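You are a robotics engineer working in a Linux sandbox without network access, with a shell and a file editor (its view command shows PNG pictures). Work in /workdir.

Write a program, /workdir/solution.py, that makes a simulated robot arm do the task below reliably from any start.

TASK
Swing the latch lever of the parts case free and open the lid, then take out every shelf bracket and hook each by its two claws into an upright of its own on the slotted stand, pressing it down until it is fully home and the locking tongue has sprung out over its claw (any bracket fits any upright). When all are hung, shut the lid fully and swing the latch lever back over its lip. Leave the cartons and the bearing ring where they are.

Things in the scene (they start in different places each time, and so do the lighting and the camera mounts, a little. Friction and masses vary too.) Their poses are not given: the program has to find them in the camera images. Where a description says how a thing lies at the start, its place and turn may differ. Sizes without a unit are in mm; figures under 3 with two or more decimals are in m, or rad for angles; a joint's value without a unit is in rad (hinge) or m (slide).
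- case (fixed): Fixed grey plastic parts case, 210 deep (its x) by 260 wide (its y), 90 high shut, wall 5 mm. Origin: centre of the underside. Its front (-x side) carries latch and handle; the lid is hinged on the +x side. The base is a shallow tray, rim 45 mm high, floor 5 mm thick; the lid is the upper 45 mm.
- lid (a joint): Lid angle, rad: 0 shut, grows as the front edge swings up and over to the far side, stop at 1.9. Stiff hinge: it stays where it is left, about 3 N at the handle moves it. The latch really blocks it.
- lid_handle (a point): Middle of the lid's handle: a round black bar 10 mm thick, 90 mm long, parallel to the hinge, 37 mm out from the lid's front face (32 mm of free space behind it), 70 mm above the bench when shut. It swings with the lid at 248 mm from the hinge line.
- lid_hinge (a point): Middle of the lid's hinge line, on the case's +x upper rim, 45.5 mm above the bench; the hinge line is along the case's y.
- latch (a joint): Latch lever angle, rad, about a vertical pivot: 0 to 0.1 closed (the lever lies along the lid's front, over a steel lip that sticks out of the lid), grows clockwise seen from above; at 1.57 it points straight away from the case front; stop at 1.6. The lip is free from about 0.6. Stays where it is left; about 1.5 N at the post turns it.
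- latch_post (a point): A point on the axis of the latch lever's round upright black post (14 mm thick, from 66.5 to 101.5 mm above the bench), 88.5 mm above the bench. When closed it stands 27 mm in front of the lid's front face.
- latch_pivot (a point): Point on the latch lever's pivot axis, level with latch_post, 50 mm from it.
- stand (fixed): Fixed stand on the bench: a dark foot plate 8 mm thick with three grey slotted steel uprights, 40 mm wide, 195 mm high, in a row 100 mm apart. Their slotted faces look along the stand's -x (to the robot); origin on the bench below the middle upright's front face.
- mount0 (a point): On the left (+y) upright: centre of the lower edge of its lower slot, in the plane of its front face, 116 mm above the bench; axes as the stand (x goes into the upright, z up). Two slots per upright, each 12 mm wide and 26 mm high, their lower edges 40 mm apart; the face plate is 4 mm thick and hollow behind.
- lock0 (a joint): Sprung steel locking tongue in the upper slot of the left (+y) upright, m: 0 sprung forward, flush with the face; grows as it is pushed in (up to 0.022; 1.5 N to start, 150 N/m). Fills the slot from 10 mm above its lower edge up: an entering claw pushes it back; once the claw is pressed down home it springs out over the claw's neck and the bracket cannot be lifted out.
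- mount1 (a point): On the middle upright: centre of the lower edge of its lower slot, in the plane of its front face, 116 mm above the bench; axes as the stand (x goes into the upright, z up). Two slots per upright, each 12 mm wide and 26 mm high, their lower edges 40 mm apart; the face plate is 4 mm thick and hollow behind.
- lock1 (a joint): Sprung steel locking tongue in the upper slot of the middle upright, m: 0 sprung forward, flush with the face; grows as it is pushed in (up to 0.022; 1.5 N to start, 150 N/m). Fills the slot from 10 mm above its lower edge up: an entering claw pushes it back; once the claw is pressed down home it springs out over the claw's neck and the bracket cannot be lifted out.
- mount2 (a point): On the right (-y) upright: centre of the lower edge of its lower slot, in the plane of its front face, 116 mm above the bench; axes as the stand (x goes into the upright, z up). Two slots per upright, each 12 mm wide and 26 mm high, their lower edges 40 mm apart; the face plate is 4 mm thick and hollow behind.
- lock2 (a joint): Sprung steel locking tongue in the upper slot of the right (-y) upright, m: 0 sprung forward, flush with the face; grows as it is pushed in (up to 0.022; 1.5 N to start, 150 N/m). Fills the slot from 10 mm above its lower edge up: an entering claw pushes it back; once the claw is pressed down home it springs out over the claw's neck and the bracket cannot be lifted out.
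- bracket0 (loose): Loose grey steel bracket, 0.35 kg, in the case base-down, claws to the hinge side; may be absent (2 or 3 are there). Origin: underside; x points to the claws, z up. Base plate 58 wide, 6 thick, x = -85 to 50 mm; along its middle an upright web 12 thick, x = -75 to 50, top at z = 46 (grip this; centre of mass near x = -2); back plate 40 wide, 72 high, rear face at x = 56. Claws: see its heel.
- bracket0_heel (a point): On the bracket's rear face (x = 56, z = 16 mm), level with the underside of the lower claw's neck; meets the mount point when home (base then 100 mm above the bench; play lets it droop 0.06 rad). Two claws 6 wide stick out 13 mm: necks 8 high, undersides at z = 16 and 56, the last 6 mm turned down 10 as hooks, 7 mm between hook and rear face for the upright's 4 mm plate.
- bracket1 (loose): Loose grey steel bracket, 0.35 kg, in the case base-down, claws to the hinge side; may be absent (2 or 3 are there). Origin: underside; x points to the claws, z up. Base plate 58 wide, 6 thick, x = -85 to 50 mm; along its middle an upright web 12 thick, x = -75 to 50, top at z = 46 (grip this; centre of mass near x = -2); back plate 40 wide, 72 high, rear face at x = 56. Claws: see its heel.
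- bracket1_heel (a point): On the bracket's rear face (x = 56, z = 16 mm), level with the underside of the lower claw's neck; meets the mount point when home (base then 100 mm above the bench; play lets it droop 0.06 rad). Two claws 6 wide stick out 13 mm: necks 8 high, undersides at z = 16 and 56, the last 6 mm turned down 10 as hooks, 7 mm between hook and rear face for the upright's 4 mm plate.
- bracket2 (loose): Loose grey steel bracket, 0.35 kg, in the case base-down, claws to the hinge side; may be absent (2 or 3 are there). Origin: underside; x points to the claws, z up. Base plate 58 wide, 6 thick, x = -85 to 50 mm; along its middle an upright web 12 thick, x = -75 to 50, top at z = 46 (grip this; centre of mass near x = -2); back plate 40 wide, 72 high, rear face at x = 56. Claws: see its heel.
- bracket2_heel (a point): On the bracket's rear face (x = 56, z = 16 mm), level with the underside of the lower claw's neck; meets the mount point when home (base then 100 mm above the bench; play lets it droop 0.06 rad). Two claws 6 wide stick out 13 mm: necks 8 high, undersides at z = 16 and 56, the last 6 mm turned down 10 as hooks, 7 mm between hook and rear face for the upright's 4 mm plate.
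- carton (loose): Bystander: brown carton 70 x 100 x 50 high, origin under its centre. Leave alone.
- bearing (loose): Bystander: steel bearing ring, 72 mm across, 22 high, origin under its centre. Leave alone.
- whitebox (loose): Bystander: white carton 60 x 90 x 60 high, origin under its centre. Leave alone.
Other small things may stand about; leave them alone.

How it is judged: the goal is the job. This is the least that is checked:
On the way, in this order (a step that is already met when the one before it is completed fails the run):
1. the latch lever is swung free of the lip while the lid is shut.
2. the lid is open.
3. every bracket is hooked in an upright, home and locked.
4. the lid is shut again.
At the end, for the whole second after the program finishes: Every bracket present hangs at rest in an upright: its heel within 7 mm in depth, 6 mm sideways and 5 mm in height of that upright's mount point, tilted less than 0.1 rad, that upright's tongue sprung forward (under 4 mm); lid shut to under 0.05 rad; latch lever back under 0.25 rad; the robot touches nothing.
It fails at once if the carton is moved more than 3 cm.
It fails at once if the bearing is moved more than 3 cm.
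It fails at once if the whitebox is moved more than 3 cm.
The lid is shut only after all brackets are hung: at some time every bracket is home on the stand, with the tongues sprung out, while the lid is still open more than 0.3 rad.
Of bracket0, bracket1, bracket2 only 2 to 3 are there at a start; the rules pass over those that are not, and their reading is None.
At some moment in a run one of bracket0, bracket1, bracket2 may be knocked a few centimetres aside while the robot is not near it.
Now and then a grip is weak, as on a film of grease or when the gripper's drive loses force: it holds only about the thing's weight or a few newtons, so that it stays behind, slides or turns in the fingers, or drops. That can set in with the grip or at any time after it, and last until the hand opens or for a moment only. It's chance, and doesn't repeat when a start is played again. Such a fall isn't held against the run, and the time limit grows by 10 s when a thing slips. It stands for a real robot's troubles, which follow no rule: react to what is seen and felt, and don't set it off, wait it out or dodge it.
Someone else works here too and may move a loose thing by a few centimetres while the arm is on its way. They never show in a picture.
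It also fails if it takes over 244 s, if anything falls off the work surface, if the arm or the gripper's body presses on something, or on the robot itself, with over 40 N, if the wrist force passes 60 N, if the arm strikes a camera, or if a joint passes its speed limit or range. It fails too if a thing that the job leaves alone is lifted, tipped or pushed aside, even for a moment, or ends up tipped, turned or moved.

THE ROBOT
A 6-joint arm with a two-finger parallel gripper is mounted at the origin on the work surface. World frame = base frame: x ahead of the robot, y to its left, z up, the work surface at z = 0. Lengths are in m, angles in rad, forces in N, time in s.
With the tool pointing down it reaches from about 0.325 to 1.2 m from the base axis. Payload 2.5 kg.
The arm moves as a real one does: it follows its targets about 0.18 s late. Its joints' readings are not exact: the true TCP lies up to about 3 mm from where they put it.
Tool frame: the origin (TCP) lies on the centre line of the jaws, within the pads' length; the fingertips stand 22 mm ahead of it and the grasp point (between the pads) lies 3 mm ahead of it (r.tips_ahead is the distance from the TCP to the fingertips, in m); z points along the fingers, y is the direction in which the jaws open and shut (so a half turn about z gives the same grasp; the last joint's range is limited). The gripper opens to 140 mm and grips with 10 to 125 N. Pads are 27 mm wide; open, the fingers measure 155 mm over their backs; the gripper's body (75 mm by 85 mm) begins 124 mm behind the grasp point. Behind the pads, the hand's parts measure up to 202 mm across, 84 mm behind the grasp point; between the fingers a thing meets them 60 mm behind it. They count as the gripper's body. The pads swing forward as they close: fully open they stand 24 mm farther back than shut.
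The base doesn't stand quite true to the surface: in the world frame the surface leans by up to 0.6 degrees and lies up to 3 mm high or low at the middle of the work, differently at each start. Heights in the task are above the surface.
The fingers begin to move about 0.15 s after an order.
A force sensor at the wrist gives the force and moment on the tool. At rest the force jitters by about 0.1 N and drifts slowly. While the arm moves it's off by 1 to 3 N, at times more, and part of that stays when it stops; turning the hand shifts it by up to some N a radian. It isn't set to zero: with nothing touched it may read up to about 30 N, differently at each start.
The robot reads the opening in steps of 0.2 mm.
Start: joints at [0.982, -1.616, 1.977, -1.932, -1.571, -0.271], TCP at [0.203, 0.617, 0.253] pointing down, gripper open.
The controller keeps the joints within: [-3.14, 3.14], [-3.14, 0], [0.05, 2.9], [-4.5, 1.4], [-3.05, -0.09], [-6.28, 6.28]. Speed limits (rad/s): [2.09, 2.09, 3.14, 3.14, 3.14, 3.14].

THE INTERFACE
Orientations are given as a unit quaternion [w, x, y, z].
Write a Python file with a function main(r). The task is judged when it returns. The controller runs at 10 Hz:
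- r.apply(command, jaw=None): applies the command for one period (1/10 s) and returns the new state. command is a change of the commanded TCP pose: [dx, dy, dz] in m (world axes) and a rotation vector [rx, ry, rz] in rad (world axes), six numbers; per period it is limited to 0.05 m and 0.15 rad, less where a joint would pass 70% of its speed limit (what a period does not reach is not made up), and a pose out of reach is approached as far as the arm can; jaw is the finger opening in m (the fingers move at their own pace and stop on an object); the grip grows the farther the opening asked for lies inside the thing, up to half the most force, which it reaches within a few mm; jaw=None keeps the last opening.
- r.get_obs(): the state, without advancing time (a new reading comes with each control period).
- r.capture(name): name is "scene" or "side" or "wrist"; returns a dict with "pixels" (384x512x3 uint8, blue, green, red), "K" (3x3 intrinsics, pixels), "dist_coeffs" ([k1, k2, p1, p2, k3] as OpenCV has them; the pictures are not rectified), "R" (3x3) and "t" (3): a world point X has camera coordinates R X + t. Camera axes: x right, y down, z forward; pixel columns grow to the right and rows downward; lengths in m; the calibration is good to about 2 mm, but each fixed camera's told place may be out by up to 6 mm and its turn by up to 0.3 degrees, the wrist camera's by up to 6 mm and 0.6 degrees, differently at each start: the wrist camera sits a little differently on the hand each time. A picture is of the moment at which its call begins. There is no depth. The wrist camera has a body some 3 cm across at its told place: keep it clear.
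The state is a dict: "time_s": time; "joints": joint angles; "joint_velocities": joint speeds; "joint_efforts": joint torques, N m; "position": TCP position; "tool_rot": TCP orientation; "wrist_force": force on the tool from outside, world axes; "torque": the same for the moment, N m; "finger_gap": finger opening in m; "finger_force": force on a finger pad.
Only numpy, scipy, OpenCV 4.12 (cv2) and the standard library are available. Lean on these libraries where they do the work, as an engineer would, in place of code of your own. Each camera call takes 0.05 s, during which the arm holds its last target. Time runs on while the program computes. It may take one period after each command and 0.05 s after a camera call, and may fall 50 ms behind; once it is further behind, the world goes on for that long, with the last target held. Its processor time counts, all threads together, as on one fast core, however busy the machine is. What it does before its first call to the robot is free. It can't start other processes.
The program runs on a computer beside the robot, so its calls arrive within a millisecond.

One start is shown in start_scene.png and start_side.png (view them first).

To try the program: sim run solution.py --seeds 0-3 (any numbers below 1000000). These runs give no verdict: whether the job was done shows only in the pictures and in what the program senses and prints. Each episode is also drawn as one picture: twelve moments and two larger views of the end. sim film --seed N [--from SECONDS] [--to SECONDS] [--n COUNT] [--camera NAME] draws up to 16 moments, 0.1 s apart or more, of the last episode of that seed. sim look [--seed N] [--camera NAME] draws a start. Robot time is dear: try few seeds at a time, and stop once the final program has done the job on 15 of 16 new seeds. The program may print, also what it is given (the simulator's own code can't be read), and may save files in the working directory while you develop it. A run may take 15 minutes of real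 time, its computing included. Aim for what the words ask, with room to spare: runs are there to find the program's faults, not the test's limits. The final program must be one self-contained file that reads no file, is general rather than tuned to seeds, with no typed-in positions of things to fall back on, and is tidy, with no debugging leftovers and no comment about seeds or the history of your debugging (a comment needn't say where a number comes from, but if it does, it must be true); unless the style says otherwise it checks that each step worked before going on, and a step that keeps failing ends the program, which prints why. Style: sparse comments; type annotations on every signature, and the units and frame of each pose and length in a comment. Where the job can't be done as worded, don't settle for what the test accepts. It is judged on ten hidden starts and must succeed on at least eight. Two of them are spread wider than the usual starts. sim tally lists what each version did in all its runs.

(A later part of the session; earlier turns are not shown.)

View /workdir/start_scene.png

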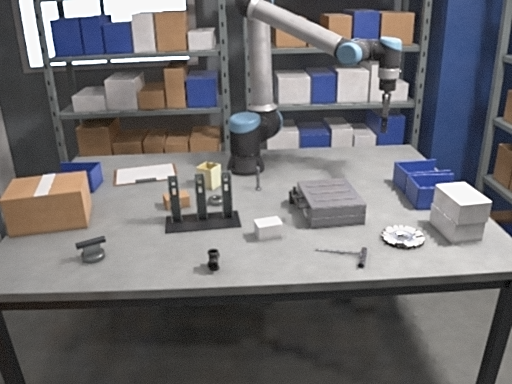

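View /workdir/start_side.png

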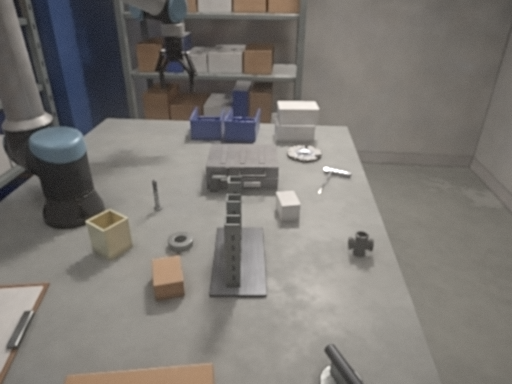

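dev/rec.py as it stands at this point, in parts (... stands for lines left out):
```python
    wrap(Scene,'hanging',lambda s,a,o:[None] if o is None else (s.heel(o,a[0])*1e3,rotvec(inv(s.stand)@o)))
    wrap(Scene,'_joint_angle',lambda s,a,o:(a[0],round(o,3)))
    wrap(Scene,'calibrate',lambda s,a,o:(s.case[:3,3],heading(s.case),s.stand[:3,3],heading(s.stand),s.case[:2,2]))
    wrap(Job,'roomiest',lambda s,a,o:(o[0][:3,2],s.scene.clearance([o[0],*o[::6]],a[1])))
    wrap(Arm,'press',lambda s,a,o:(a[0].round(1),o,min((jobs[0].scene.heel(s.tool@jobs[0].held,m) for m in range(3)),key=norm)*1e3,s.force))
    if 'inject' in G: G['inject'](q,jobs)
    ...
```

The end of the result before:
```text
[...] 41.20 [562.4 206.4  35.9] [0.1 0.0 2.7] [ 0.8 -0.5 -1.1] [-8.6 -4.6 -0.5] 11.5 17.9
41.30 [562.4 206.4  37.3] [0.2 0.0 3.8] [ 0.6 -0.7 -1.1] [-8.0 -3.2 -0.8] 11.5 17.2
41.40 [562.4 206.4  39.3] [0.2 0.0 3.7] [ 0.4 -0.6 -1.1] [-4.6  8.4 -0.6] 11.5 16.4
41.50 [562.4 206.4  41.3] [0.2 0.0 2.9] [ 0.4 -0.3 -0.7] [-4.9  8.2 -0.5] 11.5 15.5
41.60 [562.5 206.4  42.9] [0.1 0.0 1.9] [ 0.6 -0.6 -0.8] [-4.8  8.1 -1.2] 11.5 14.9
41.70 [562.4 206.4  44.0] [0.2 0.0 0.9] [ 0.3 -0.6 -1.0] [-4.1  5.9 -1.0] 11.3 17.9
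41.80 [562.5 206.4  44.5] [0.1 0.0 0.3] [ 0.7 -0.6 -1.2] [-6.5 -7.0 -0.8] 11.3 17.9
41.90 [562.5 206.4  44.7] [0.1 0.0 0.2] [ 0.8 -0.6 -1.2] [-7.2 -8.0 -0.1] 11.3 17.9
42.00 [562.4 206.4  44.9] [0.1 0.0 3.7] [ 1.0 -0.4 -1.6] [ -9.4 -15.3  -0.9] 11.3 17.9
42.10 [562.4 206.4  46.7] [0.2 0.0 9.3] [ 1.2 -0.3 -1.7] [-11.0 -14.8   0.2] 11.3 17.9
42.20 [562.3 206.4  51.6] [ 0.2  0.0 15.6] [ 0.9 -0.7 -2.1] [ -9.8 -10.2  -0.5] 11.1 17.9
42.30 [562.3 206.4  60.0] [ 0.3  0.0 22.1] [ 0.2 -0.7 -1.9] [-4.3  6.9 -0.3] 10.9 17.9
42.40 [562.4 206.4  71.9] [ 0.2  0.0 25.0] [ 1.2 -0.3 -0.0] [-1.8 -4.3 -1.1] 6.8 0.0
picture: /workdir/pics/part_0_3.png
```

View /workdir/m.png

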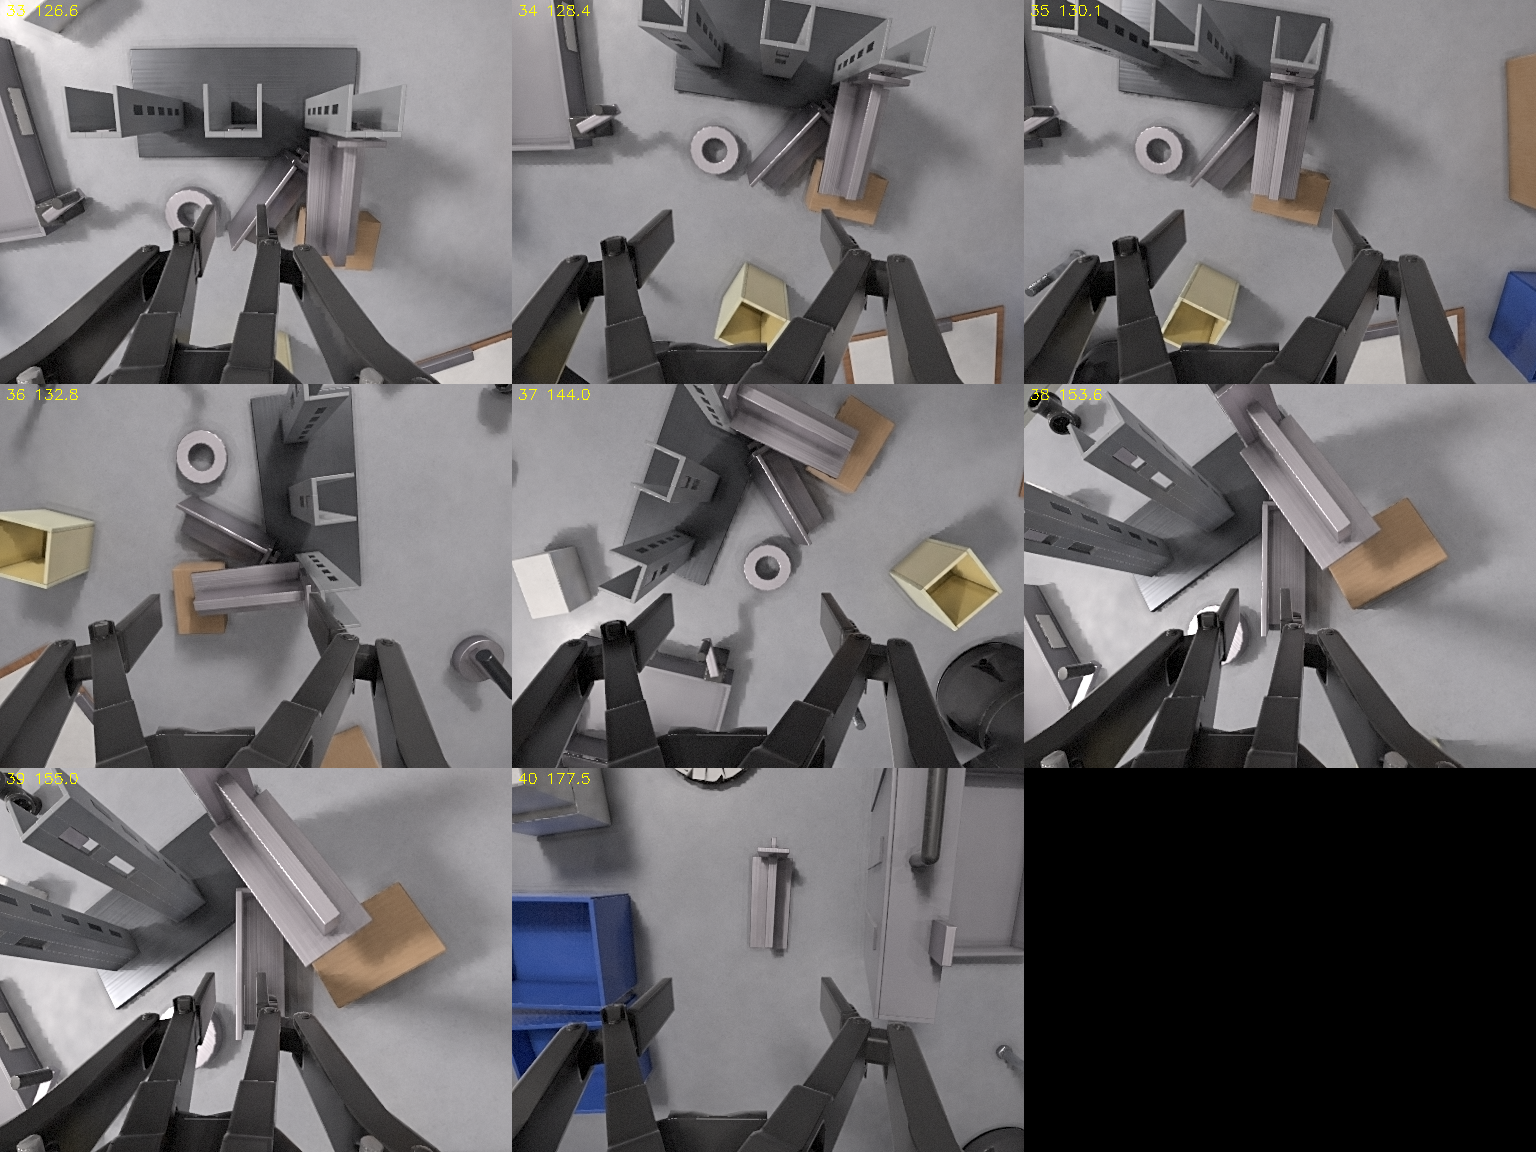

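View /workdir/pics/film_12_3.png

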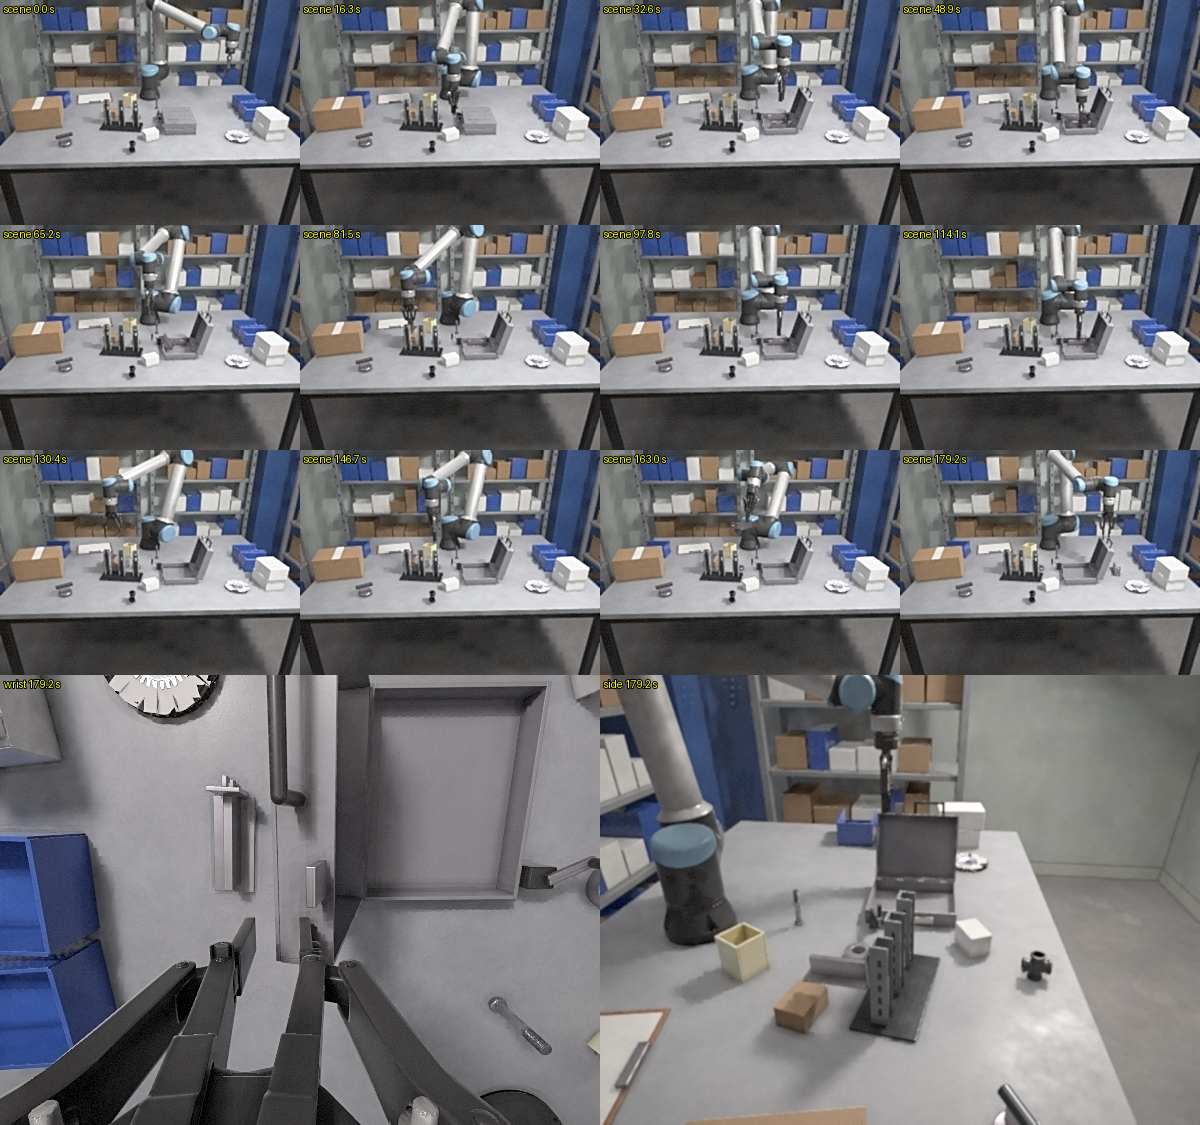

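```bash
cd /workdir/dev; python3 lg.py 9d05 159 159.3; python3 - <<'E'
from ed import edit
s=open('job.py').read()
def between(a,b): i=s.index(a); return s[i:s.index(b,i)]
edit('vis.py',("total /= len(samples)","total /= max(len(samples), 1)"),("np.abs(tangents[:, 2]) < 0.3]","np.abs(tangents[:, 2]) < 0.5]"))
edit('models.py',("HANDLE_BLOCK = Shape([(-252, -210, -85, 15, 19, 30)], step=50)","LID_FITTINGS = Shape([(-252, -210, -85, 15, 19, 30), (-245, -210, 50, 80, 0, 16)], step=50)  # handle and lip"),
("TRIES = 4","FIRM = 40  # least finger force of a sound grip on a bracket, N\nTRIES = 4"))
edit('job.py',("HANDLE_BLOCK","LID_FITTINGS"),
(between("        for z, detour in product","        if jaw is not None"),'''        routes = ([raised(tool, z) for tool in (start, *detour, goal)]
                  for z, detour in product((0, floor, max(floor, 0.27), max(floor, 0.39)), detours))
        way = self.roomiest(routes, self.scene.bodies(), 0.012, held)
        self.arm.follow([*way, goal], jaw=None if self.arm.loaded else NARROW)
'''),
("        swing = heading(goal)","""        if self.scene.clearance([goal, goal], self.scene.tall_bodies(), held) < MM:
            raise Failure("there is no room for the hand")
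        swing = heading(goal)"""),
("""            checked = way if held is not None else [way[0] @ pose(z=-0.07), *way[::6], way[-1] @ pose(z=-0.07)]
            rated.append((self.scene.clearance(checked, bodies, held), way))
""","""            rated.append((self.scene.clearance(way, bodies, held), way))
"""),
(between("    def drag(","    def hang_all("),'''    def drag(self, name: str, arcs: Iterable[list[Array]], thickness: float, speed: float) -> None:
        """Pinches a round bar and leads it along the first arc of TCP poses that the stand leaves room for."""
        # thickness: m; speed: m/s
        arm, back = self.arm, pose(z=-0.06)
        above, start, *arc, _ = self.roomiest(([arc[0] @ back, *arc, arc[-1] @ back] for arc in arcs),
                                              self.scene.rack(), 0.012)
        self.travel(above)
        arm.tare()
        arm.go(start, 0.06, limit=10)
        arm.jaws(thickness - MM)
        if arm.state["finger_force"] < 0.3 and arm.gap < thickness - 0.8 * MM:
            raise Failure(f"the fingers missed the {name}")
        arm.follow(arc, speed, limit=30, give=3e-5)

    def turn_latch(self, goal: float) -> None:
        arm, scene = self.arm, self.scene
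        # The hand turns with the lever, or lags behind it where it needs the room.
        arcs = ([scene.case @ lever_pose(angle) @ POST_GRIP @ pose(rz=-twist - lag * angle)
                 for angle in np.linspace(scene.latch, goal, 13)]
                for twist, lag in ((0, 0), (0.3, 0), (0.3, 0.4), (0.3, 0.8)))
        try:
            self.drag("latch post", arcs, 0.014, 0.035)
            scene.latch = goal
        finally:
            self.let_go()
            self.travel(arm.target @ pose(-0.03, 0, -0.02))
            scene.read_latch()
        if abs(scene.latch - goal) > (0.2 if goal == LATCH_FREE else 0.07):
            raise Failure(f"the latch stands at {scene.latch:.2f} rad")

    def swing_lid(self, goal: float) -> None:
        arm, scene = self.arm, self.scene
        # The hand stands upright, or leans along the bar and over the lid where it needs the room.
        arcs = ([scene.case @ pose(*carry(lid_pose(angle), HANDLE + (0, side * shift, 0)), -side * lean, over)
                 @ pose(rz=-np.pi / 2) @ DOWN for angle in np.linspace(scene.lid, max(goal, 0.02), 31)]
                for shift, lean, over in HANDLE_GRIPS for side in (1, -1))
        try:
            self.drag("handle", arcs, 0.01, 0.08)
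            if goal == 0:
                arm.press(-scene.case[:3, 2], 0.02, 7)
            scene.lid = goal
        finally:
            self.let_go()
            scene.read_lid()
        if abs(scene.lid - goal) > (0.1 if goal else 0.03):
            raise Failure(f"the lid stands at {scene.lid:.2f} rad")

'''),
("        return float(x[0])\n","        return max(float(x[0]), 0)\n"),
(between("        [tool] = self.roomiest","        self.grip(bracket, inv"),'''        tools = (bracket @ pose(shift) @ grip @ pose(ry=lean) @ pose(rz=flip)
                 for shift, lean, flip in product((0, -0.03, -0.06), (0, 0.3, -0.3, 0.6), (0, np.pi)))
        _, tool = self.roomiest(([tool @ pose(z=-0.1), tool] for tool in tools), scene.tall_bodies(), 0.004)
'''),
("inv(grip), arm.target, True\n","""inv(grip), arm.target, True
        if arm.state["finger_force"] < FIRM:
            raise Failure("the fingers did not close firmly on the bracket")
"""),('["finger_force"] < 20','["finger_force"] < FIRM'),
("""            self.travel(pose(*near[:2, 3], 0.25, rz=turn) @ pose(-0.07, y) @ DOWN, 0.11)
""","""            spots = (pose(*near[:2, 3], z, rz=turn) @ pose(-0.07, y) @ DOWN for z in (0.25, 0.28, 0.33, 0.38))
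            self.travel(self.roomiest(([spot, spot] for spot in spots), scene.tall_bodies(), 0.045)[0], 0.1)
"""),
)
edit('models.py',("POST_GRIP =","# Shift along the handle (m), lean along it and lean over the lid (rad); case axes.\nHANDLE_GRIPS = ((0, 0, 0), (0.018, 0, 0), (0.015, 0.2, 0), (0.015, 0.2, 0.12), (0.015, 0.45, 0.12))\nPOST_GRIP ="))
edit('rec.py',("s.scene.clearance([o[0],*o[::6]],a[1])","len(o),o[-1][:3,3],round(s.scene.clearance(o,a[1],*a[3:]),4)"))
E
sh build.sh; cd ..; awk 'length>120{print FILENAME": "FNR}' solution.py; wc -l solution.py; sed -n '320,$p' solution.py | head -420
```

```bash
cd /workdir; sed -n '740,$p' solution.py
```

```text
159.06 [ 435.8 -207.9   72.7] [ 0.2 -0.2  0.5] [ 0.9 -1.1 -3.0] [ 27.4 151.0   5.4] 3.0 55.2
159.16 [ 435.8 -207.8   72.8] [ 0.2 -0.2  0.4] [ 0.8 -1.0 -2.9] [ 28.0 151.9   5.1] 3.0 55.2
159.26 [ 435.8 -207.8   72.9] [ 0.2 -0.2  0.3] [ 0.8 -1.0 -3.0] [ 27.4 152.2   5.2] 3.0 55.2
solution.py: 582
solution.py: 850
1032 solution.py

def walls(x0: float, z0: float, z1: float) -> list[Numbers]:
    # The four walls of tray or lid; mm, own frame.
    return [(x0, x0 + 5, -130, 130, z0, z1), (x0 + 205, x0 + 210, -130, 130, z0, z1),
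            (x0 + 5, x0 + 205, -130, -125, z0, z1), (x0 + 5, x0 + 205, 125, 130, z0, z1)]


def ribs(x0: float, z0: float) -> list[Numbers]:
    # Ribs on a lid whose front is at x0 and whose top is at z0; mm, own frame.
    return [(x0 + 25, x0 + 185, y - 10, y + 10, z0, z0 + 1.7) for y in (-70, 0, 70)]


def handle(x0: float, z: float) -> list[Numbers]:
    # Handle at height z on a lid whose front is at x0; mm, own frame.
    return [(x0 - 37, -75, z, x0 - 37, 5, z, 4.8), *((x0 - 32, y, z, x0, y, z, 4.8) for y in (-80, 10))]


# Shapes: mm, each in its own frame. The lid's frame is on its hinge, the lever's on the bench below its pivot.
SHUT_CASE = Shape([(-105, 105, -130, 130, 0, 90.3), *ribs(-105, 90.3)], handle(-105, 70), step=6)
TRAY = Shape([(-105, 105, -130, 130, 0, 5), *walls(-105, 5, 45)], step=8)
LID = Shape([(-210, 0, -130, 130, 40, 44.8), *walls(-210, 0, 40), *ribs(-210, 44.8)], handle(-210, 24.5), step=8)
POST_RIM = [(7 * np.cos(a), 7 * np.sin(a) - 50, 101.5) for a in np.linspace(0, 2 * np.pi, 17)]
LEVER = Shape([(-6, 6, -54, 4, 60.5, 66.5)],
              [(0, -50, 66.5, 0, -50, 101.5, 7), *((*a, *b, 0) for a, b in zip(POST_RIM, POST_RIM[1:]))],
              screens=[(-4.9, 4.9, -54.9, -45.1, 66.5, 101)], step=2)
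STAND = Shape([(-40, 100, -145, 145, 0, 8),
               *((x0, x1, y + y0, y + y1, 8, 195) for y in (-100, 0, 100)
                 for x0, x1, y0, y1 in ((0, 4, -20, 20), (4, 36, -20, -17), (4, 36, 17, 20)))])
BRACKET_BOXES = [(-85, 50, -29, 29, 0, 6), (-75, 50, -6, 6, 6, 46), (50, 56, -20, 20, 0, 72),
                 *(box for z in (16, 56) for box in ((56, 69, -3, 3, z, z + 8), (63, 69, -3, 3, z - 10, z)))]
BRACKET = Shape(BRACKET_BOXES, step=3)
BRACKET_ACROSS = Shape(BRACKET_BOXES, step=3, axes=(1, 2))  # edges that the steel's lengthwise grain cannot mimic
BRACKET_ENDS = Shape(BRACKET_BOXES, step=1.5, axes=(1,))
BRACKET_CLOUD = BRACKET.points[::4]  # m, bracket frame
LID_FITTINGS = Shape([(-252, -210, -85, 15, 19, 30), (-245, -210, 50, 80, 0, 16)], step=50)  # handle and lip

MOUNTS_Y = (-0.1, 0.0, 0.1)  # m, stand frame
HEEL = (0.056, 0.0, 0.016)  # m, bracket frame
LANDMARKS = np.array(((0.056, 0, 0.072), (0.056, 0, 0), (-0.085, 0, 0.006)))  # m, bracket frame
HANDLE = np.array((-0.247, -0.035, 0.0245))  # m, lid frame
DOWN = pose(rx=np.pi)  # TCP pointing down, in a level frame
# Shift along the handle (m), lean along it and lean over the lid (rad); case axes.
HANDLE_GRIPS = ((0, 0, 0), (0.018, 0, 0), (0.015, 0.2, 0), (0.015, 0.2, 0.12), (0.015, 0.45, 0.12))
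POST_GRIP = pose(0, -0.05, 0.098) @ DOWN  # TCP in lever frame, m
WEB_GRIP = pose(-0.002, 0, 0.034) @ DOWN  # TCP in bracket frame, m
NARROW, WIDE = 0.032, 0.14  # jaw openings, m
LATCH_FREE, LATCH_SHUT, LID_OPEN = 1.15, 0.03, 1.85  # rad
ENTRY = 0.014  # height above home at which the claws pass the slots, m
CARRY = 0.168  # TCP's height above the bench with a bracket, m
SEEN, SURE = 0.47, 0.63  # edge support that shows a bracket where one is expected, and anywhere else
FIRM = 40  # least finger force of a sound grip on a bracket, N
TRIES = 4

# How far a fit may move a guess: shifts (m) and turns (rad) in a level frame that heads as the body does.
ROUGH = (0.01, 0.01, 0.004, 0.005, 0.005, 0.05)
LYING = (0.01, 0.01, 3e-5, 3e-4, 3e-4, 0.05)
FIXED = (0.003, 0.003, 0.001, 0.002, 0.002, 0.003)
LOOSE = (0.01, 0.01, 0.01, 0.1, 0.1, 0.1)
GRIPPED = (0.004, 1e-5, 0.003, 1e-4, 0.03, 0.005)
HANGING = (0.003, 0.003, 2e-4, 0.01, 0.02, 0.03)
MOUNTING = (0.004, 0.004, 0.004, 0.007, 0.007, 0.007)

# How a fallen bracket may lie: height of its origin above the bench (m), roll and pitch (rad).
FLAT_RESTS = ((0.003, 0, 0), (0.03, 1.71, 0), (0.03, -1.71, 0))
PROPPED_RESTS = ((0.025, 0, 0.3), (0.025, 0, -0.3), (0.02, 0.55, 0), (0.02, -0.55, 0), (0.05, 0, 0),
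                 *((0.045, roll, pitch) for roll in (1.5, -1.5) for pitch in (0.3, -0.3)))


def lid_pose(angle: float) -> Array:
    # Lid in case frame, m.
    return pose(0.105, 0, 0.0455, ry=angle)


def lever_pose(angle: float) -> Array:
    # Lever in case frame, m.
    return pose(-0.132, 0.1, rz=-angle)


def drooped(mount: int) -> Array:
    # Bracket in stand frame (m) as it hangs on an upright by its own weight.
    return seat(mount) @ pose(*HEEL, ry=-0.05) @ inv(pose(*HEEL))


def seat(mount: int, out: float = 0, up: float = 0) -> Array:
    # Bracket in stand frame, out (m) in front of and up (m) above its home on an upright.
    return pose(-0.056 - out, MOUNTS_Y[mount], 0.1 + up)


class Failure(Exception):
    """A step did not work."""


def blend(start: Array, end: Array, share: float) -> Array:
    # The pose (m) a share of the way between two poses in one frame.
    out = start + share * (end - start)
    out[:3, :3] = Rotation.from_rotvec(share * rotvec(end @ inv(start))).as_matrix() @ start[:3, :3]
    return out


class Arm:
    """Motion and touch. Every pose is the TCP in world (m); forces are in world axes."""

    def __init__(self, r: Any) -> None:
        self.r = r
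        self.state = r.get_obs()
        self.target = self.tool
        self.zero = self.state["wrist_force"]
        self.loaded = False

    @property
    def tool(self) -> Array:
        tool = pose(*self.state["position"])
        tool[:3, :3] = Rotation.from_quat(self.state["tool_rot"], scalar_first=True).as_matrix()
        return tool

    @property
    def force(self) -> Array:
        return self.state["wrist_force"] - self.zero

    @property
    def gap(self) -> float:
        return float(self.state["finger_gap"])  # m

    def step(self, target: Array, jaw: float | None = None) -> None:
        # jaw: m
        self.state = self.r.apply(np.r_[target[:3, 3] - self.target[:3, 3], rotvec(target @ inv(self.target))], jaw)
        self.target = target
        if self.loaded and self.gap < 2.5 * MM:
            self.loaded = False
            raise Failure("the bracket is no longer between the fingers")

    def rest(self, periods: int) -> Array:
        """Holds still and returns the mean force."""
        forces = []
        for _ in range(periods):
            self.step(self.target)
            forces.append(self.force)
        return np.mean(forces, axis=0)

    def tare(self) -> None:
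        self.zero = self.zero + self.rest(2)

    def jaws(self, opening: float) -> None:
        # opening: m
        self.loaded = False
        self.step(self.target, opening)
        self.rest(1)
        for _ in range(10):
            before = self.gap
            self.rest(1)
            if abs(self.gap - before) < 0.3 * MM:
                break

    def follow(self, way: Sequence[Array], speed: float = 0.3, jaw: float | None = None, limit: float = 20,
               give: float = 0) -> None:
        """Runs through the poses; a force over limit stops it."""
        # speed: m/s; jaw: m; give: sideways yield, m per N and period
        way = [self.target, *way]
        times = np.cumsum([0] + [max(apart(a, b) / speed, norm(rotvec(b @ inv(a))) / 1.1, 1e-6)
                                 for a, b in zip(way, way[1:])])
        count = int(np.ceil(times[-1] / 0.1))
        clock = np.cumsum(np.convolve(np.ones(count), np.ones(min(count + 1, 4))))
        shift = np.zeros(3)
        for at in np.interp(clock / clock[-1] * times[-1], times, range(len(way))):
            leg = min(int(at), len(way) - 2)
            along = (way[leg + 1] - way[leg])[:3, 3]
            shift += give * (self.force - along * (self.force @ along) / (along @ along + 1e-12))
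            self.step(pose(*shift) @ blend(way[leg], way[leg + 1], at - leg), jaw)
            self._guard(limit)
        for waited in range(10):
            self.rest(1)
            self._guard(limit)
            if waited and np.abs(self.state["joint_velocities"]).max() < 0.008:
                break
        if apart(self.tool, self.target) > 4 * MM or norm(rotvec(self.tool @ inv(self.target))) > 0.02:
            self.target = self.tool  # the controller drops what it cannot reach

    def _guard(self, limit: float) -> None:
        force = self.force
        if norm(force) > limit:
            self.step(pose(*(3 * MM * force / norm(force))) @ self.tool)
            self.rest(4)
            raise Failure(f"the hand met {norm(force):.0f} N of resistance")

    def go(self, goal: Array, speed: float = 0.3, jaw: float | None = None, limit: float = 20) -> None:
        # speed: m/s; jaw: m
        self.follow([goal], speed, jaw, limit)

    def press(self, direction: Array, travel: float, force: float, speed: float = 0.007) -> bool:
        """Creeps on until it meets force, yielding sideways, then eases off; tells whether it did meet it."""
        # direction: unit vector, world; travel: m; speed: m/s
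        count = max(int(np.ceil(travel / (0.1 * speed))), 1)
        for stride in [travel / count] * count + [0, 0]:
            side = self.force - direction * (self.force @ direction)
            side *= 3e-5 * max(1 - 6 / max(norm(side), 1), 0)
            self.step(pose(*(stride * direction + side)) @ self.target)
            if -self.force @ direction > force:
                lead = (self.target - self.tool)[:3, 3] @ direction
                self.step(pose(*(-lead * direction)) @ self.target)
                self.rest(2)
                return True
        return False


class Scene:
    """What the wrist camera has shown. Every pose is in world (m)."""

    def __init__(self, r: Any, arm: Arm) -> None:
        self.r, self.arm = r, arm
        self.mount_error = pose()  # true camera in told camera, m
        self.case = self.stand = pose()
        self.lid = self.latch = 0.0
        self.hung: list[int] = []
        self.overviews: list[View] = []
        camera = (inv(arm.tool) @ self.look().camera)[:3, 3]
        blocks = (camera + np.array(list(product((-0.02, 0.02), repeat=3))),
                  np.array(list(product((-0.04, 0.04), (-0.045, 0.045), (-0.15, -0.3)))))
        self.hand = np.concatenate([fill(piece) for piece in (*hand_hulls(NARROW / MM), *blocks)])  # m, tool frame

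    def look(self) -> View:
        return View(self.r.capture("wrist"), self.arm.tool, self.arm.gap, self.mount_error)

    def rack(self) -> list[Body]:
        return [(STAND, self.stand), *((BRACKET, self.stand @ drooped(mount)) for mount in self.hung)]

    def tall_bodies(self) -> list[Body]:
        lid = self.case @ lid_pose(self.lid)
        return [*self.rack(), (LID, lid), (LID_FITTINGS, lid), (LEVER, self.case @ lever_pose(self.latch))]

    def bodies(self) -> list[Body]:
        return [*self.tall_bodies(), (TRAY, self.case)]

    def clearance(self, way: Sequence[Array], bodies: Sequence[Body], held: Array | None = None) -> float:
        # Least room (m) round the hand on its way through the TCP poses; held: bracket in tool frame (m).
        tools = [blend(a, b, share) for a, b in zip(way, way[1:])
                 for share in np.linspace(0, 1, 2 + int(apart(a, b) / 0.025 + norm(rotvec(b @ inv(a))) / 0.3))[1:]]
        cloud = self.hand if held is None else np.r_[self.hand, carry(held, BRACKET_CLOUD)]
        points = np.concatenate([carry(tool, cloud) for tool in tools])
        return min(shape.distance(carry(inv(where), points), 0.05) for shape, where in bodies)

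    def spot(self, name: str, shape: Shape, turns: Array) -> tuple[Array, View]:
        """Rough pose of a fixture, and the overview that shows it best."""
        found = [(*refine(shape, [view], guess, ROUGH), view) for view in self.overviews
                 for guess in search(shape, view, pose(*view.camera[:2, 3]), 0.3, turns, 0.004, 4)]
        score, where, view = max(found, key=lambda item: item[0])
        if score < 0.4:
            raise Failure(f"the {name} is not to be seen on the bench")
        return where, view

    def calibrate_on_fingers(self) -> Array:
        """Returns the camera's mounting error as shift (m) and turns (rad) in the told camera frame."""
        error = fit(finger_parts(self.overviews), MOUNTING, (12, 10, 8, 6, 4, 2))
        self.mount_error = pose(*error)
        for view in self.overviews:
            view.correct(self.mount_error)
        return error

    def calibrate(self, error: Array, case_views: Sequence[View], stand_views: Sequence[View]) -> None:
        """Fits the camera's mounting error, the bench's lean, the case and the stand together."""
        def on_bench(guess: Array, x: Array, k: int) -> Array:
            return pose(*(guess[:2, 3] + x[k:k + 2]), x[k + 2], *x[6:8]) @ pose(rz=heading(guess) + x[k + 3])

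        case, stand = ([Part(shape, view, lambda x, v=view, g=guess, k=k: inv(v.told @ pose(*x[:6])) @ on_bench(g, x, k))
                        for view in views]
                       for shape, views, guess, k in ((SHUT_CASE, case_views, self.case, 8),
                                                      (STAND, stand_views, self.stand, 12)))
        x = fit(finger_parts(case_views) + case + stand, MOUNTING + (0.007, 0.007) + 2 * (0.01, 0.01, 0.004, 0.05),
                (6, 6, 4, 4, 3, 2, 1.5, 1.5), np.r_[error, np.zeros(10)])
        if min(support(case, x), support(stand, x)) < 0.45:
            raise Failure("the close views do not confirm where the case and the stand are")
        self.mount_error = pose(*x[:6])
        self.case, self.stand = on_bench(self.case, x, 8), on_bench(self.stand, x, 12)

    def _joint_angle(self, name: str, shape: Shape, joint: Callable[[float], Array], angles: Array) -> float:
        # joint: angle -> shape in case frame (m)
        view = self.look()
        case = inv(view.camera) @ self.case
        parts = [Part(shape, view, lambda x: case @ joint(x[0]))]
        best = max(angles, key=lambda angle: support(parts, np.array([angle]), 60))
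        x = fit(parts, (1,), (2, 1.5), np.array([best]))
        if support(parts, x) < 0.35:
            raise Failure(f"the {name} is not to be seen")
        return max(float(x[0]), 0)

    def read_latch(self) -> float:
        self.latch = self._joint_angle("latch", LEVER, lever_pose, np.arange(0, 1.61, 0.03))
        return self.latch

    def read_lid(self) -> float:
        self.lid = self._joint_angle("lid", LID, lid_pose, np.arange(0, 1.91, 0.0125))
        return self.lid

    def brackets_in_case(self) -> list[Array]:
        """The brackets that stand in the tray, the clearest first."""
        view = self.look()
        guesses = search(BRACKET, view, self.case @ pose(z=0.005), 0.12, np.arange(-0.9, 0.9, 0.03), 0.002, 10)
        found: list[Array] = []
        for score, bracket in sorted((self.bracket([view], guess, LYING) for guess in guesses), key=lambda f: -f[0]):
            if score > SEEN and all(abs((inv(other) @ bracket)[1, 3]) > 0.05 for other in found):
                found.append(bracket)
        return found

    def bracket(self, views: Sequence[View], guess: Array, spread: Numbers,
                reaches: Numbers = (4, 3, 2, 1.5)) -> tuple[float, Array]:
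        """How clearly (0 to 1) a bracket shows near guess, and its pose."""
        # reaches: pixels
        score, bracket = refine(BRACKET, views, guess, spread, reaches, self.bodies())
        return (score + refine(BRACKET_ACROSS, views, bracket, spread, (), self.bodies())[0]) / 2, bracket

    def track(self, bracket: Array, needed: float) -> Array:
        """Finds a resting bracket again, which may have been shifted."""
        view = self.look()
        guesses = [bracket, *search(BRACKET, view, bracket, 0.06, np.arange(-0.48, 0.5, 0.03), 0.002, 3)]
        score, bracket = max((self.bracket([view], guess, LYING) for guess in guesses), key=lambda f: f[0])
        if score < needed:
            raise Failure("the bracket is not where it was")
        return bracket

    def stray(self, views: Sequence[View], near: Array, others: Sequence[Array]) -> tuple[float, Array]:
        """Score and pose of the best match for a bracket that lies anyhow round near and is none of the others."""
        def possible(bracket: Array) -> bool:
            lowest = carry(inv(self.stand) @ bracket, BRACKET_CLOUD)[:, 2].min()
            return lowest > -8 * MM and all(apart(bracket, other) > 0.03 for other in others)

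        found = [(0.0, near)]
        guesses = [self.stand @ drooped(mount) for mount in range(3)]
        for rests in (FLAT_RESTS, PROPPED_RESTS):
            for z, roll, pitch in rests:
                guesses += search(BRACKET, views[0], pose(*near[:2, 3], self.case[2, 3] + z, roll, pitch), 0.17,
                                  np.arange(-np.pi, np.pi, 0.06), 0.003, 5)
            rough = [self.bracket(views, guess, LOOSE, (8, 6, 4, 3)) for guess in filter(possible, guesses)]
            rough = sorted((item for item in rough if possible(item[1])), key=lambda item: -item[0])
            fine = [self.bracket(views, guess, LOOSE, (6, 4, 3, 2, 2, 1.5, 1.5)) for _, guess in rough[:6]]
            found += [item for item in fine if possible(item[1])]
            if max(score for score, _ in found) > SURE:
                break
            guesses = []
        return max(found, key=lambda item: item[0])

    def hanging(self, mount: int) -> Array | None:
        """Pose of the bracket that hangs on an upright, if one does."""
        score, bracket = self.bracket([self.look()], self.stand @ drooped(mount), HANGING)
        return bracket if score > SEEN and norm(self.heel(bracket, mount)[:2]) < 6 * MM else None

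    def heel(self, bracket: Array, mount: int) -> Array:
        # A bracket's heel from the mount point; m, stand axes.
        return carry(inv(self.stand @ seat(mount)) @ bracket, HEEL) - HEEL

    def free_places(self, footprint: Array, turns: Numbers, near: Array) -> list[Array]:
        """Level poses where the footprint (m, own frame) lies on bare bench, roomy and near ones first."""
        cell, origin = 0.004, np.array((0.1, -0.8))  # m, world
        room = np.zeros((400, 250), np.float32)
        for view in self.overviews:
            colour = cv2.blur(view.pixels, (5, 5))
            bare = (norm(view.gradient, axis=2) < 0.05) & (np.ptp(colour, axis=2) < 35) & (view.clear > 0)
            warp = view.K @ inv(view.camera)[:3] @ [[cell, 0, origin[0]], [0, cell, origin[1]], [0, 0, 0], [0, 0, 1]]
            bare = cv2.warpPerspective(cv2.erode(bare.astype(np.uint8), np.ones((3, 3))), warp, room.shape[::-1],
                                       flags=cv2.INTER_NEAREST | cv2.WARP_INVERSE_MAP)
            room = np.maximum(room, cell * cv2.distanceTransform(bare, cv2.DIST_L2, 3))
        bench = self.stand @ pose(rz=-heading(self.stand)) @ pose(*-self.stand[:2, 3])
        rated = []
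        for x, y, turn in product(np.arange(0.38, 0.8, 0.02), np.arange(-0.55, 0.55, 0.02), turns):
            place = bench @ pose(x, y, rz=turn)
            col, row = ((carry(place, footprint)[:, :2] - origin) / cell).astype(int).T
            margin = room[row, col].min()
            if margin > 0.015:
                rated.append((apart(place, near) - 15 * min(margin, 0.05), place))
        return [place for _, place in sorted(rated, key=lambda item: item[0])]


class Job:
    """The steps of the job. Every pose is in world (m) unless a comment says otherwise."""

    def __init__(self, r: Any) -> None:
        self.arm = Arm(r)
        self.scene = Scene(r, self.arm)
        self.held = inv(WEB_GRIP)  # bracket in tool frame, m
        self.picked_at: Array | None = None  # TCP

    def run(self) -> None:
        self.retry("finding the case and the stand", self.survey)
        self.retry("freeing the latch", lambda: self.turn_latch(LATCH_FREE))
        self.retry("opening the lid", lambda: self.swing_lid(LID_OPEN))
        self.hang_all()
        self.retry("shutting the lid", lambda: self.swing_lid(0))
        self.retry("closing the latch", lambda: self.turn_latch(LATCH_SHUT))
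        print(f"Done: {len(self.scene.hung)} brackets hung and locked, "
              f"lid at {self.scene.lid:.3f} rad, latch at {self.scene.latch:.3f} rad.")

    def report(self, what: str, failure: Failure) -> None:
        print(f"At {self.arm.state['time_s']:.0f} s, {what}: {failure}.")

    def retry(self, what: str, step: Callable[[], None]) -> None:
        for _ in range(TRIES):
            try:
                return step()
            except Failure as failure:
                self.report(what, failure)
                self.let_go()
        raise Failure(f"{what} failed {TRIES} times")

    def let_go(self) -> None:
        self.arm.jaws(NARROW)
        self.arm.go(self.arm.target @ pose(z=-0.06), 0.15)

    def travel(self, goal: Array, jaw: float | None = None, detours: Sequence[Sequence[Array]] = ((),)) -> None:
        """Takes the TCP to goal by the lowest route that clears the fixtures."""
        # jaw: m; detours: lists of TCP poses to go by
        start = self.arm.target
        held = self.held if self.arm.loaded else None
        if self.scene.clearance([goal, goal], self.scene.tall_bodies(), held) < MM:
            raise Failure("there is no room for the hand")
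        swing = heading(goal) - heading(start)
        if abs(swing) > 3:  # never wind the last joint on through the back
            detours = [[turned(start, swing / 2), *detour] for detour in detours]
        floor = max(start[2, 3], goal[2, 3])
        routes = ([raised(tool, z) for tool in (start, *detour, goal)]
                  for z, detour in product((0, floor, max(floor, 0.27), max(floor, 0.39)), detours))
        way = self.roomiest(routes, self.scene.bodies(), 0.012, held)
        self.arm.follow([*way, goal], jaw=None if self.arm.loaded else NARROW)
```

```text
        if jaw is not None:
            self.arm.jaws(jaw)

    def survey(self) -> None:
        arm, scene = self.arm, self.scene

        def look_from(where: Array) -> View:
            arm.go(where @ DOWN, 0.35, WIDE)
            return scene.look()

        scene.overviews = [look_from(pose(0.54, y, 0.44)) for y in (0.25, -0.2)]
        error = scene.calibrate_on_fingers()
        scene.case, case_view = scene.spot("case", SHUT_CASE, np.arange(-np.pi, np.pi, 0.04))
        scene.stand, stand_view = scene.spot("stand", STAND, np.arange(-1.2, 1.2, 0.04))
        stand_views = [stand_view, look_from(scene.stand @ pose(-0.11, 0, 0.25))]
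        case_views = [case_view, look_from(scene.case @ pose(-0.1, 0.06, 0.23, rz=-np.pi / 2)),
                      look_from(scene.case @ pose(-0.19, 0.03, 0.23))]
        scene.calibrate(error, case_views, stand_views)
        scene.read_latch()

    def roomiest(self, ways: Iterable[list[Array]], bodies: Sequence[Body], enough: float,
                 held: Array | None = None) -> list[Array]:
        """The first list of TCP poses that keeps enough (m) off the bodies, else the one that keeps off best."""
        # held: bracket in tool frame, m
        rated = []
        for way in ways:
            rated.append((self.scene.clearance(way, bodies, held), way))
            if rated[-1][0] > enough:
                break
        room, way = max(rated, key=lambda item: item[0])
        if room < MM:
            raise Failure("there is no room for the hand")
        return way

    def drag(self, name: str, arcs: Iterable[list[Array]], thickness: float, speed: float) -> None:
        """Pinches a round bar and leads it along the first arc of TCP poses that the stand leaves room for."""
        # thickness: m; speed: m/s
        arm, back = self.arm, pose(z=-0.06)
        above, start, *arc, _ = self.roomiest(([arc[0] @ back, *arc, arc[-1] @ back] for arc in arcs),
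                                              self.scene.rack(), 0.012)
        self.travel(above)
        arm.tare()
        arm.go(start, 0.06, limit=10)
        arm.jaws(thickness - MM)
        if arm.state["finger_force"] < 0.3 and arm.gap < thickness - 0.8 * MM:
            raise Failure(f"the fingers missed the {name}")
        arm.follow(arc, speed, limit=30, give=3e-5)

    def turn_latch(self, goal: float) -> None:
        arm, scene = self.arm, self.scene
        # The hand turns with the lever, or lags behind it where it needs the room.
        arcs = ([scene.case @ lever_pose(angle) @ POST_GRIP @ pose(rz=-twist - lag * angle)
                 for angle in np.linspace(scene.latch, goal, 13)]
                for twist, lag in ((0, 0), (0.3, 0), (0.3, 0.4), (0.3, 0.8)))
        try:
            self.drag("latch post", arcs, 0.014, 0.035)
            scene.latch = goal
        finally:
            self.let_go()
            self.travel(arm.target @ pose(-0.03, 0, -0.02))
            scene.read_latch()
        if abs(scene.latch - goal) > (0.2 if goal == LATCH_FREE else 0.07):
            raise Failure(f"the latch stands at {scene.latch:.2f} rad")

    def swing_lid(self, goal: float) -> None:
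        arm, scene = self.arm, self.scene
        # The hand stands upright, or leans along the bar and over the lid where it needs the room.
        arcs = ([scene.case @ pose(*carry(lid_pose(angle), HANDLE + (0, side * shift, 0)), -side * lean, over)
                 @ pose(rz=-np.pi / 2) @ DOWN for angle in np.linspace(scene.lid, max(goal, 0.02), 31)]
                for shift, lean, over in HANDLE_GRIPS for side in (1, -1))
        try:
            self.drag("handle", arcs, 0.01, 0.08)
            if goal == 0:
                arm.press(-scene.case[:3, 2], 0.02, 7)
            scene.lid = goal
        finally:
            self.let_go()
            scene.read_lid()
        if abs(scene.lid - goal) > (0.1 if goal else 0.03):
            raise Failure(f"the lid stands at {scene.lid:.2f} rad")

    def hang_all(self) -> None:
        scene = self.scene
        # The upright farthest from the case comes first, so that no bracket is carried past a hung one.
        mounts = sorted(range(3), key=lambda mount: -apart(scene.stand @ seat(mount), scene.case))
        expected = 2
        for mount in mounts:
            self.travel(scene.case @ pose(-0.06, 0, 0.17) @ DOWN, 0.1)
            brackets = scene.brackets_in_case()
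            expected = max(expected, len(scene.hung) + len(brackets))
            if len(scene.hung) == expected:
                return
            self.hang(brackets[0] if brackets else self.find_stray([], scene.case), mount, brackets[1:])
            scene.hung.append(mount)

    def hang(self, bracket: Array, mount: int, others: Sequence[Array]) -> None:
        scene = self.scene
        for _ in range(TRIES + 2):
            try:
                if norm(scene.heel(bracket, mount)) < 0.02:
                    self.grip(bracket, WEB_GRIP)
                else:
                    self.pick(bracket)
                    if not np.allclose(self.held @ WEB_GRIP, pose()):
                        bracket = self.set_down(others) if bracket[2, 2] > 0.7 else self.roll_upright(others)
                        continue
                    self.check_grip(scene.look())
                    self.insert(mount)
                self.press_home(mount)
                self.let_go()
                if scene.hanging(mount) is None and norm(scene.heel(self.find_stray(others, self.arm.tool), mount)) > 0.01:
                    raise Failure("the bracket did not stay on the upright")
                return
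            except Failure as failure:
                self.report("hanging a bracket", failure)
                bracket = self.recover(bracket, mount, others)
        raise Failure(f"hanging a bracket failed {TRIES + 2} times")

    def grip(self, bracket: Array, grip: Array) -> None:
        # grip: TCP in bracket frame, m
        arm = self.arm
        self.picked_at = None
        self.travel(bracket @ grip @ pose(z=-0.075))
        for _ in range(TRIES):
            bracket = self.scene.track(bracket, SEEN)
            hover = bracket @ grip @ pose(z=-0.042)
            if apart(hover, arm.target) < 4 * MM:
                break
            if norm((inv(hover) @ arm.target)[:2, 3]) > 8 * MM:
                hover = hover @ pose(z=-0.033)
                arm.go(raised(arm.target, hover[2, 3]), 0.1)
            arm.go(hover, 0.1)
        else:
            raise Failure("the bracket does not keep still")
        arm.tare()
        arm.go(bracket @ grip, 0.05, limit=10)
        arm.jaws(0.013)
        arm.jaws(0.0105)
        arm.jaws(0)
        self.held, self.picked_at, arm.loaded = inv(grip), arm.target, True
        if arm.state["finger_force"] < FIRM:
            raise Failure("the fingers did not close firmly on the bracket")

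    def pick(self, bracket: Array) -> None:
        """Lifts a bracket by the middle of its web, or by what can be reached if it has fallen awkwardly."""
        arm, scene = self.arm, self.scene
        side = np.sign(bracket[2, 1])
        grip = WEB_GRIP if bracket[2, 2] > 0.7 else pose(-0.002, side * 0.037, 0.003, rx=side * np.pi / 2)
        tools = (bracket @ pose(shift) @ grip @ pose(ry=lean) @ pose(rz=flip)
                 for shift, lean, flip in product((0, -0.03, -0.06), (0, 0.3, -0.3, 0.6), (0, np.pi)))
        _, tool = self.roomiest(([tool @ pose(z=-0.1), tool] for tool in tools), scene.tall_bodies(), 0.004)
        self.grip(bracket, inv(bracket) @ tool)
        arm.go(pose(z=0.01) @ arm.target, 0.03, limit=25)
        if arm.rest(1)[2] > -1.5:
            raise Failure("the bracket's weight did not come up with the hand")
        sidesteps = chain([pose()], (pose(size * np.cos(angle), size * np.sin(angle))
                                     for size in (0.02, 0.04, 0.07) for angle in np.arange(8) * np.pi / 4))
        arm.follow(self.roomiest(([arm.target, step @ arm.target, raised(step @ arm.target, scene.case[2, 3] + CARRY)]
                                  for step in sidesteps), scene.rack(), 0.003, self.held), 0.15)

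    def check_grip(self, view: View) -> None:
        expected = view.tool @ self.held
        score, bracket = refine(BRACKET_ENDS, [view], expected, GRIPPED, (5, 3, 2, 1.5))
        before, now = (view.project(carry(inv(view.camera) @ where, LANDMARKS)) for where in (expected, bracket))
        if score < 0.35 or np.abs(now - before)[:, 1].max() > 2.5:
            raise Failure("the bracket has slipped in the fingers")
        if self.arm.state["finger_force"] < FIRM:
            raise Failure("the grip has gone weak")

    def insert(self, mount: int) -> None:
        """Carries the held bracket to an upright and pushes its claws through the slots."""
        arm, scene = self.arm, self.scene
        front = scene.stand @ seat(mount, 0.04, ENTRY) @ inv(self.held)
        self.travel(front, detours=[[], *([scene.stand @ pose(-0.16, y, 0.12) @ WEB_GRIP] for y in (0.2, -0.2))])
        arm.go(scene.stand @ seat(mount, 0.024, ENTRY) @ inv(self.held), 0.1)
        view = scene.look()
        self.check_grip(view)
        score, stand = refine(STAND, [view], scene.stand, FIXED, (5, 4, 3, 2, 1.5), [(BRACKET, view.tool @ self.held)])
        if score > 0.4:
            scene.stand = stand
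        inward = scene.stand[:3, 0]
        for side, up in MM * np.array(((0, 0), (0, 4), (0, -4), (3, 0), (-3, 0))):  # stand axes
            arm.go(scene.stand @ seat(mount, 0.017, ENTRY + up) @ pose(y=side) @ inv(self.held), 0.05)
            arm.tare()
            if not arm.press(inward, 0.0215, 9):
                raise Failure("the bracket did not come up against the upright")
            if scene.heel(arm.tool @ self.held, mount)[0] > -4 * MM:
                arm.go(pose(*(-MM * inward)) @ arm.target)
                return
            self.withdraw(mount, 0.022)
            self.check_grip(scene.look())
        raise Failure("the claws do not enter the slots")

    def withdraw(self, mount: int, out: float) -> bool:
        """Pulls the heel back to out (m) from the upright's face; tells whether it came free."""
        travel = out + self.scene.heel(self.arm.target @ self.held, mount)[0]
        return travel <= 0 or not self.arm.press(-self.scene.stand[:3, 0], travel, 10, 0.01)

    def press_home(self, mount: int) -> None:
        """Presses the bracket down, then tugs: only the sprung tongue keeps it from lifting."""
        arm, up = self.arm, self.scene.stand[:3, 2]
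        above = self.scene.heel(arm.target @ self.held, mount)[2]
        seated = arm.press(-up, max(above - 3 * MM, 0), 12) or arm.press(-up, 0.018, 12, 0.004)
        if not seated or self.scene.heel(arm.tool @ self.held, mount)[2] > 4 * MM:
            raise Failure("the bracket did not go down home")
        locked = arm.press(up, 0.007, 8)
        arm.press(-up, 0.016, 5)
        if not locked:
            raise Failure("the tongue did not hold against a tug")

    def recover(self, bracket: Array, mount: int, others: Sequence[Array]) -> Array:
        """Frees the hand after a mishap and returns the bracket's pose."""
        arm, scene = self.arm, self.scene
        try:
            if arm.loaded:
                heel = scene.heel(arm.tool @ self.held, mount)
                hooked = norm(heel[:2]) < 6 * MM and heel[2] < 6 * MM
                if not hooked and (norm(heel) > 0.035 or self.withdraw(mount, 0.035)):
                    below = norm((arm.target - self.picked_at)[:2, 3]) < 0.015
                    return self.set_down(others, self.picked_at if below else None)
        except Failure as failure:
            self.report("setting a bracket down", failure)
        self.let_go()
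        hung = scene.hanging(mount) if apart(arm.tool, scene.stand @ seat(mount)) < 0.12 else None
        return self.find_stray(others, bracket if self.picked_at is None else arm.tool) if hung is None else hung

    def set_down(self, others: Sequence[Array], goal: Array | None = None) -> Array:
        """Puts the held bracket down, with the TCP at goal or else on bare bench, and returns its pose."""
        if goal is None:
            goal = self.free_place(pose(), -0.03, 0.03, np.arange(-1.5, 1.6, 0.5))
            self.travel(raised(goal, CARRY))
        self.lower(goal)
        try:
            return self.scene.track(goal @ self.held, (SEEN + SURE) / 2)
        except Failure:
            return self.find_stray(others, goal @ self.held)

    def lower(self, goal: Array) -> None:
        """Lowers the TCP towards goal until the bracket touches down, and lets go."""
        arm = self.arm
        arm.go(pose(z=np.clip(arm.target[2, 3] - goal[2, 3], 0, 0.035)) @ goal, 0.12, limit=12)
        arm.tare()
        arm.press(np.array((0, 0, -1.0)), arm.target[2, 3] - goal[2, 3] + 0.004, 4)
        self.let_go()

    def free_place(self, attitude: Array, right: float, left: float, turns: Array) -> Array:
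        """TCP pose that puts the held bracket on bare bench."""
        # attitude: bracket in a level frame on the bench (m); right, left: y (m) to keep clear in that frame
        scene = self.scene
        footprint = np.array(list(product(np.linspace(-0.085, 0.07, 7), np.linspace(right, left, 7), [0])))
        for place in scene.free_places(footprint, turns + np.pi * (self.held[0, 0] < 0), self.arm.tool)[:300]:
            tool = place @ attitude @ inv(self.held)
            regrip = place @ pose(y=(left + right) / 2) @ WEB_GRIP
            if min(scene.clearance([pose(z=0.1) @ end, end], scene.bodies()) for end in (tool, regrip)) > 0.03:
                return tool
        raise Failure("there is no free place on the bench")

    def roll_upright(self, others: Sequence[Array]) -> Array:
        """Tips a bracket held by the edge of its base plate onto its base, and returns its pose."""
        side = np.sign(inv(self.held)[1, 3])
        tipped = pose(0, -side * 0.029, 0, rx=side * 0.75) @ pose(y=side * 0.029)  # past its balance; level frame
        goal = self.free_place(tipped, -side * 0.05, side * 0.12, np.array((-0.5, 0, 0.5)))
        self.travel(raised(goal, CARRY))
        self.lower(goal)
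        self.arm.go(raised(self.arm.target, 0.22))
        return self.find_stray(others, goal @ self.held)

    def find_stray(self, others: Sequence[Array], near: Array) -> Array:
        """Looks round near for a bracket that is neither hung nor one of the others."""
        scene = self.scene

        def look_from(turn: float, y: float) -> View:
            # y: m, sideways from near
            spots = (pose(*near[:2, 3], z, rz=turn) @ pose(-0.07, y) @ DOWN for z in (0.25, 0.28, 0.33, 0.38))
            self.travel(self.roomiest(([spot, spot] for spot in spots), scene.tall_bodies(), 0.045)[0], 0.1)
            return scene.look()

        views = [look_from(0, 0.02), look_from(0, -0.08)]
        for turn, needed in ((1.3, SURE - 0.03), (-1.3, (SEEN + SURE) / 2)):
            views.append(look_from(turn, 0))
            score, bracket = scene.stray(views, near, [*others, *(scene.stand @ seat(mount) for mount in scene.hung)])
            if score > needed:
                return bracket
            views.reverse()
        raise Failure("a bracket is lost")


def main(r: Any) -> None:
    cv2.setNumThreads(1)
    try:
        Job(r).run()
    except Failure as failure:
        print(f"Stopped: {failure}.")
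```

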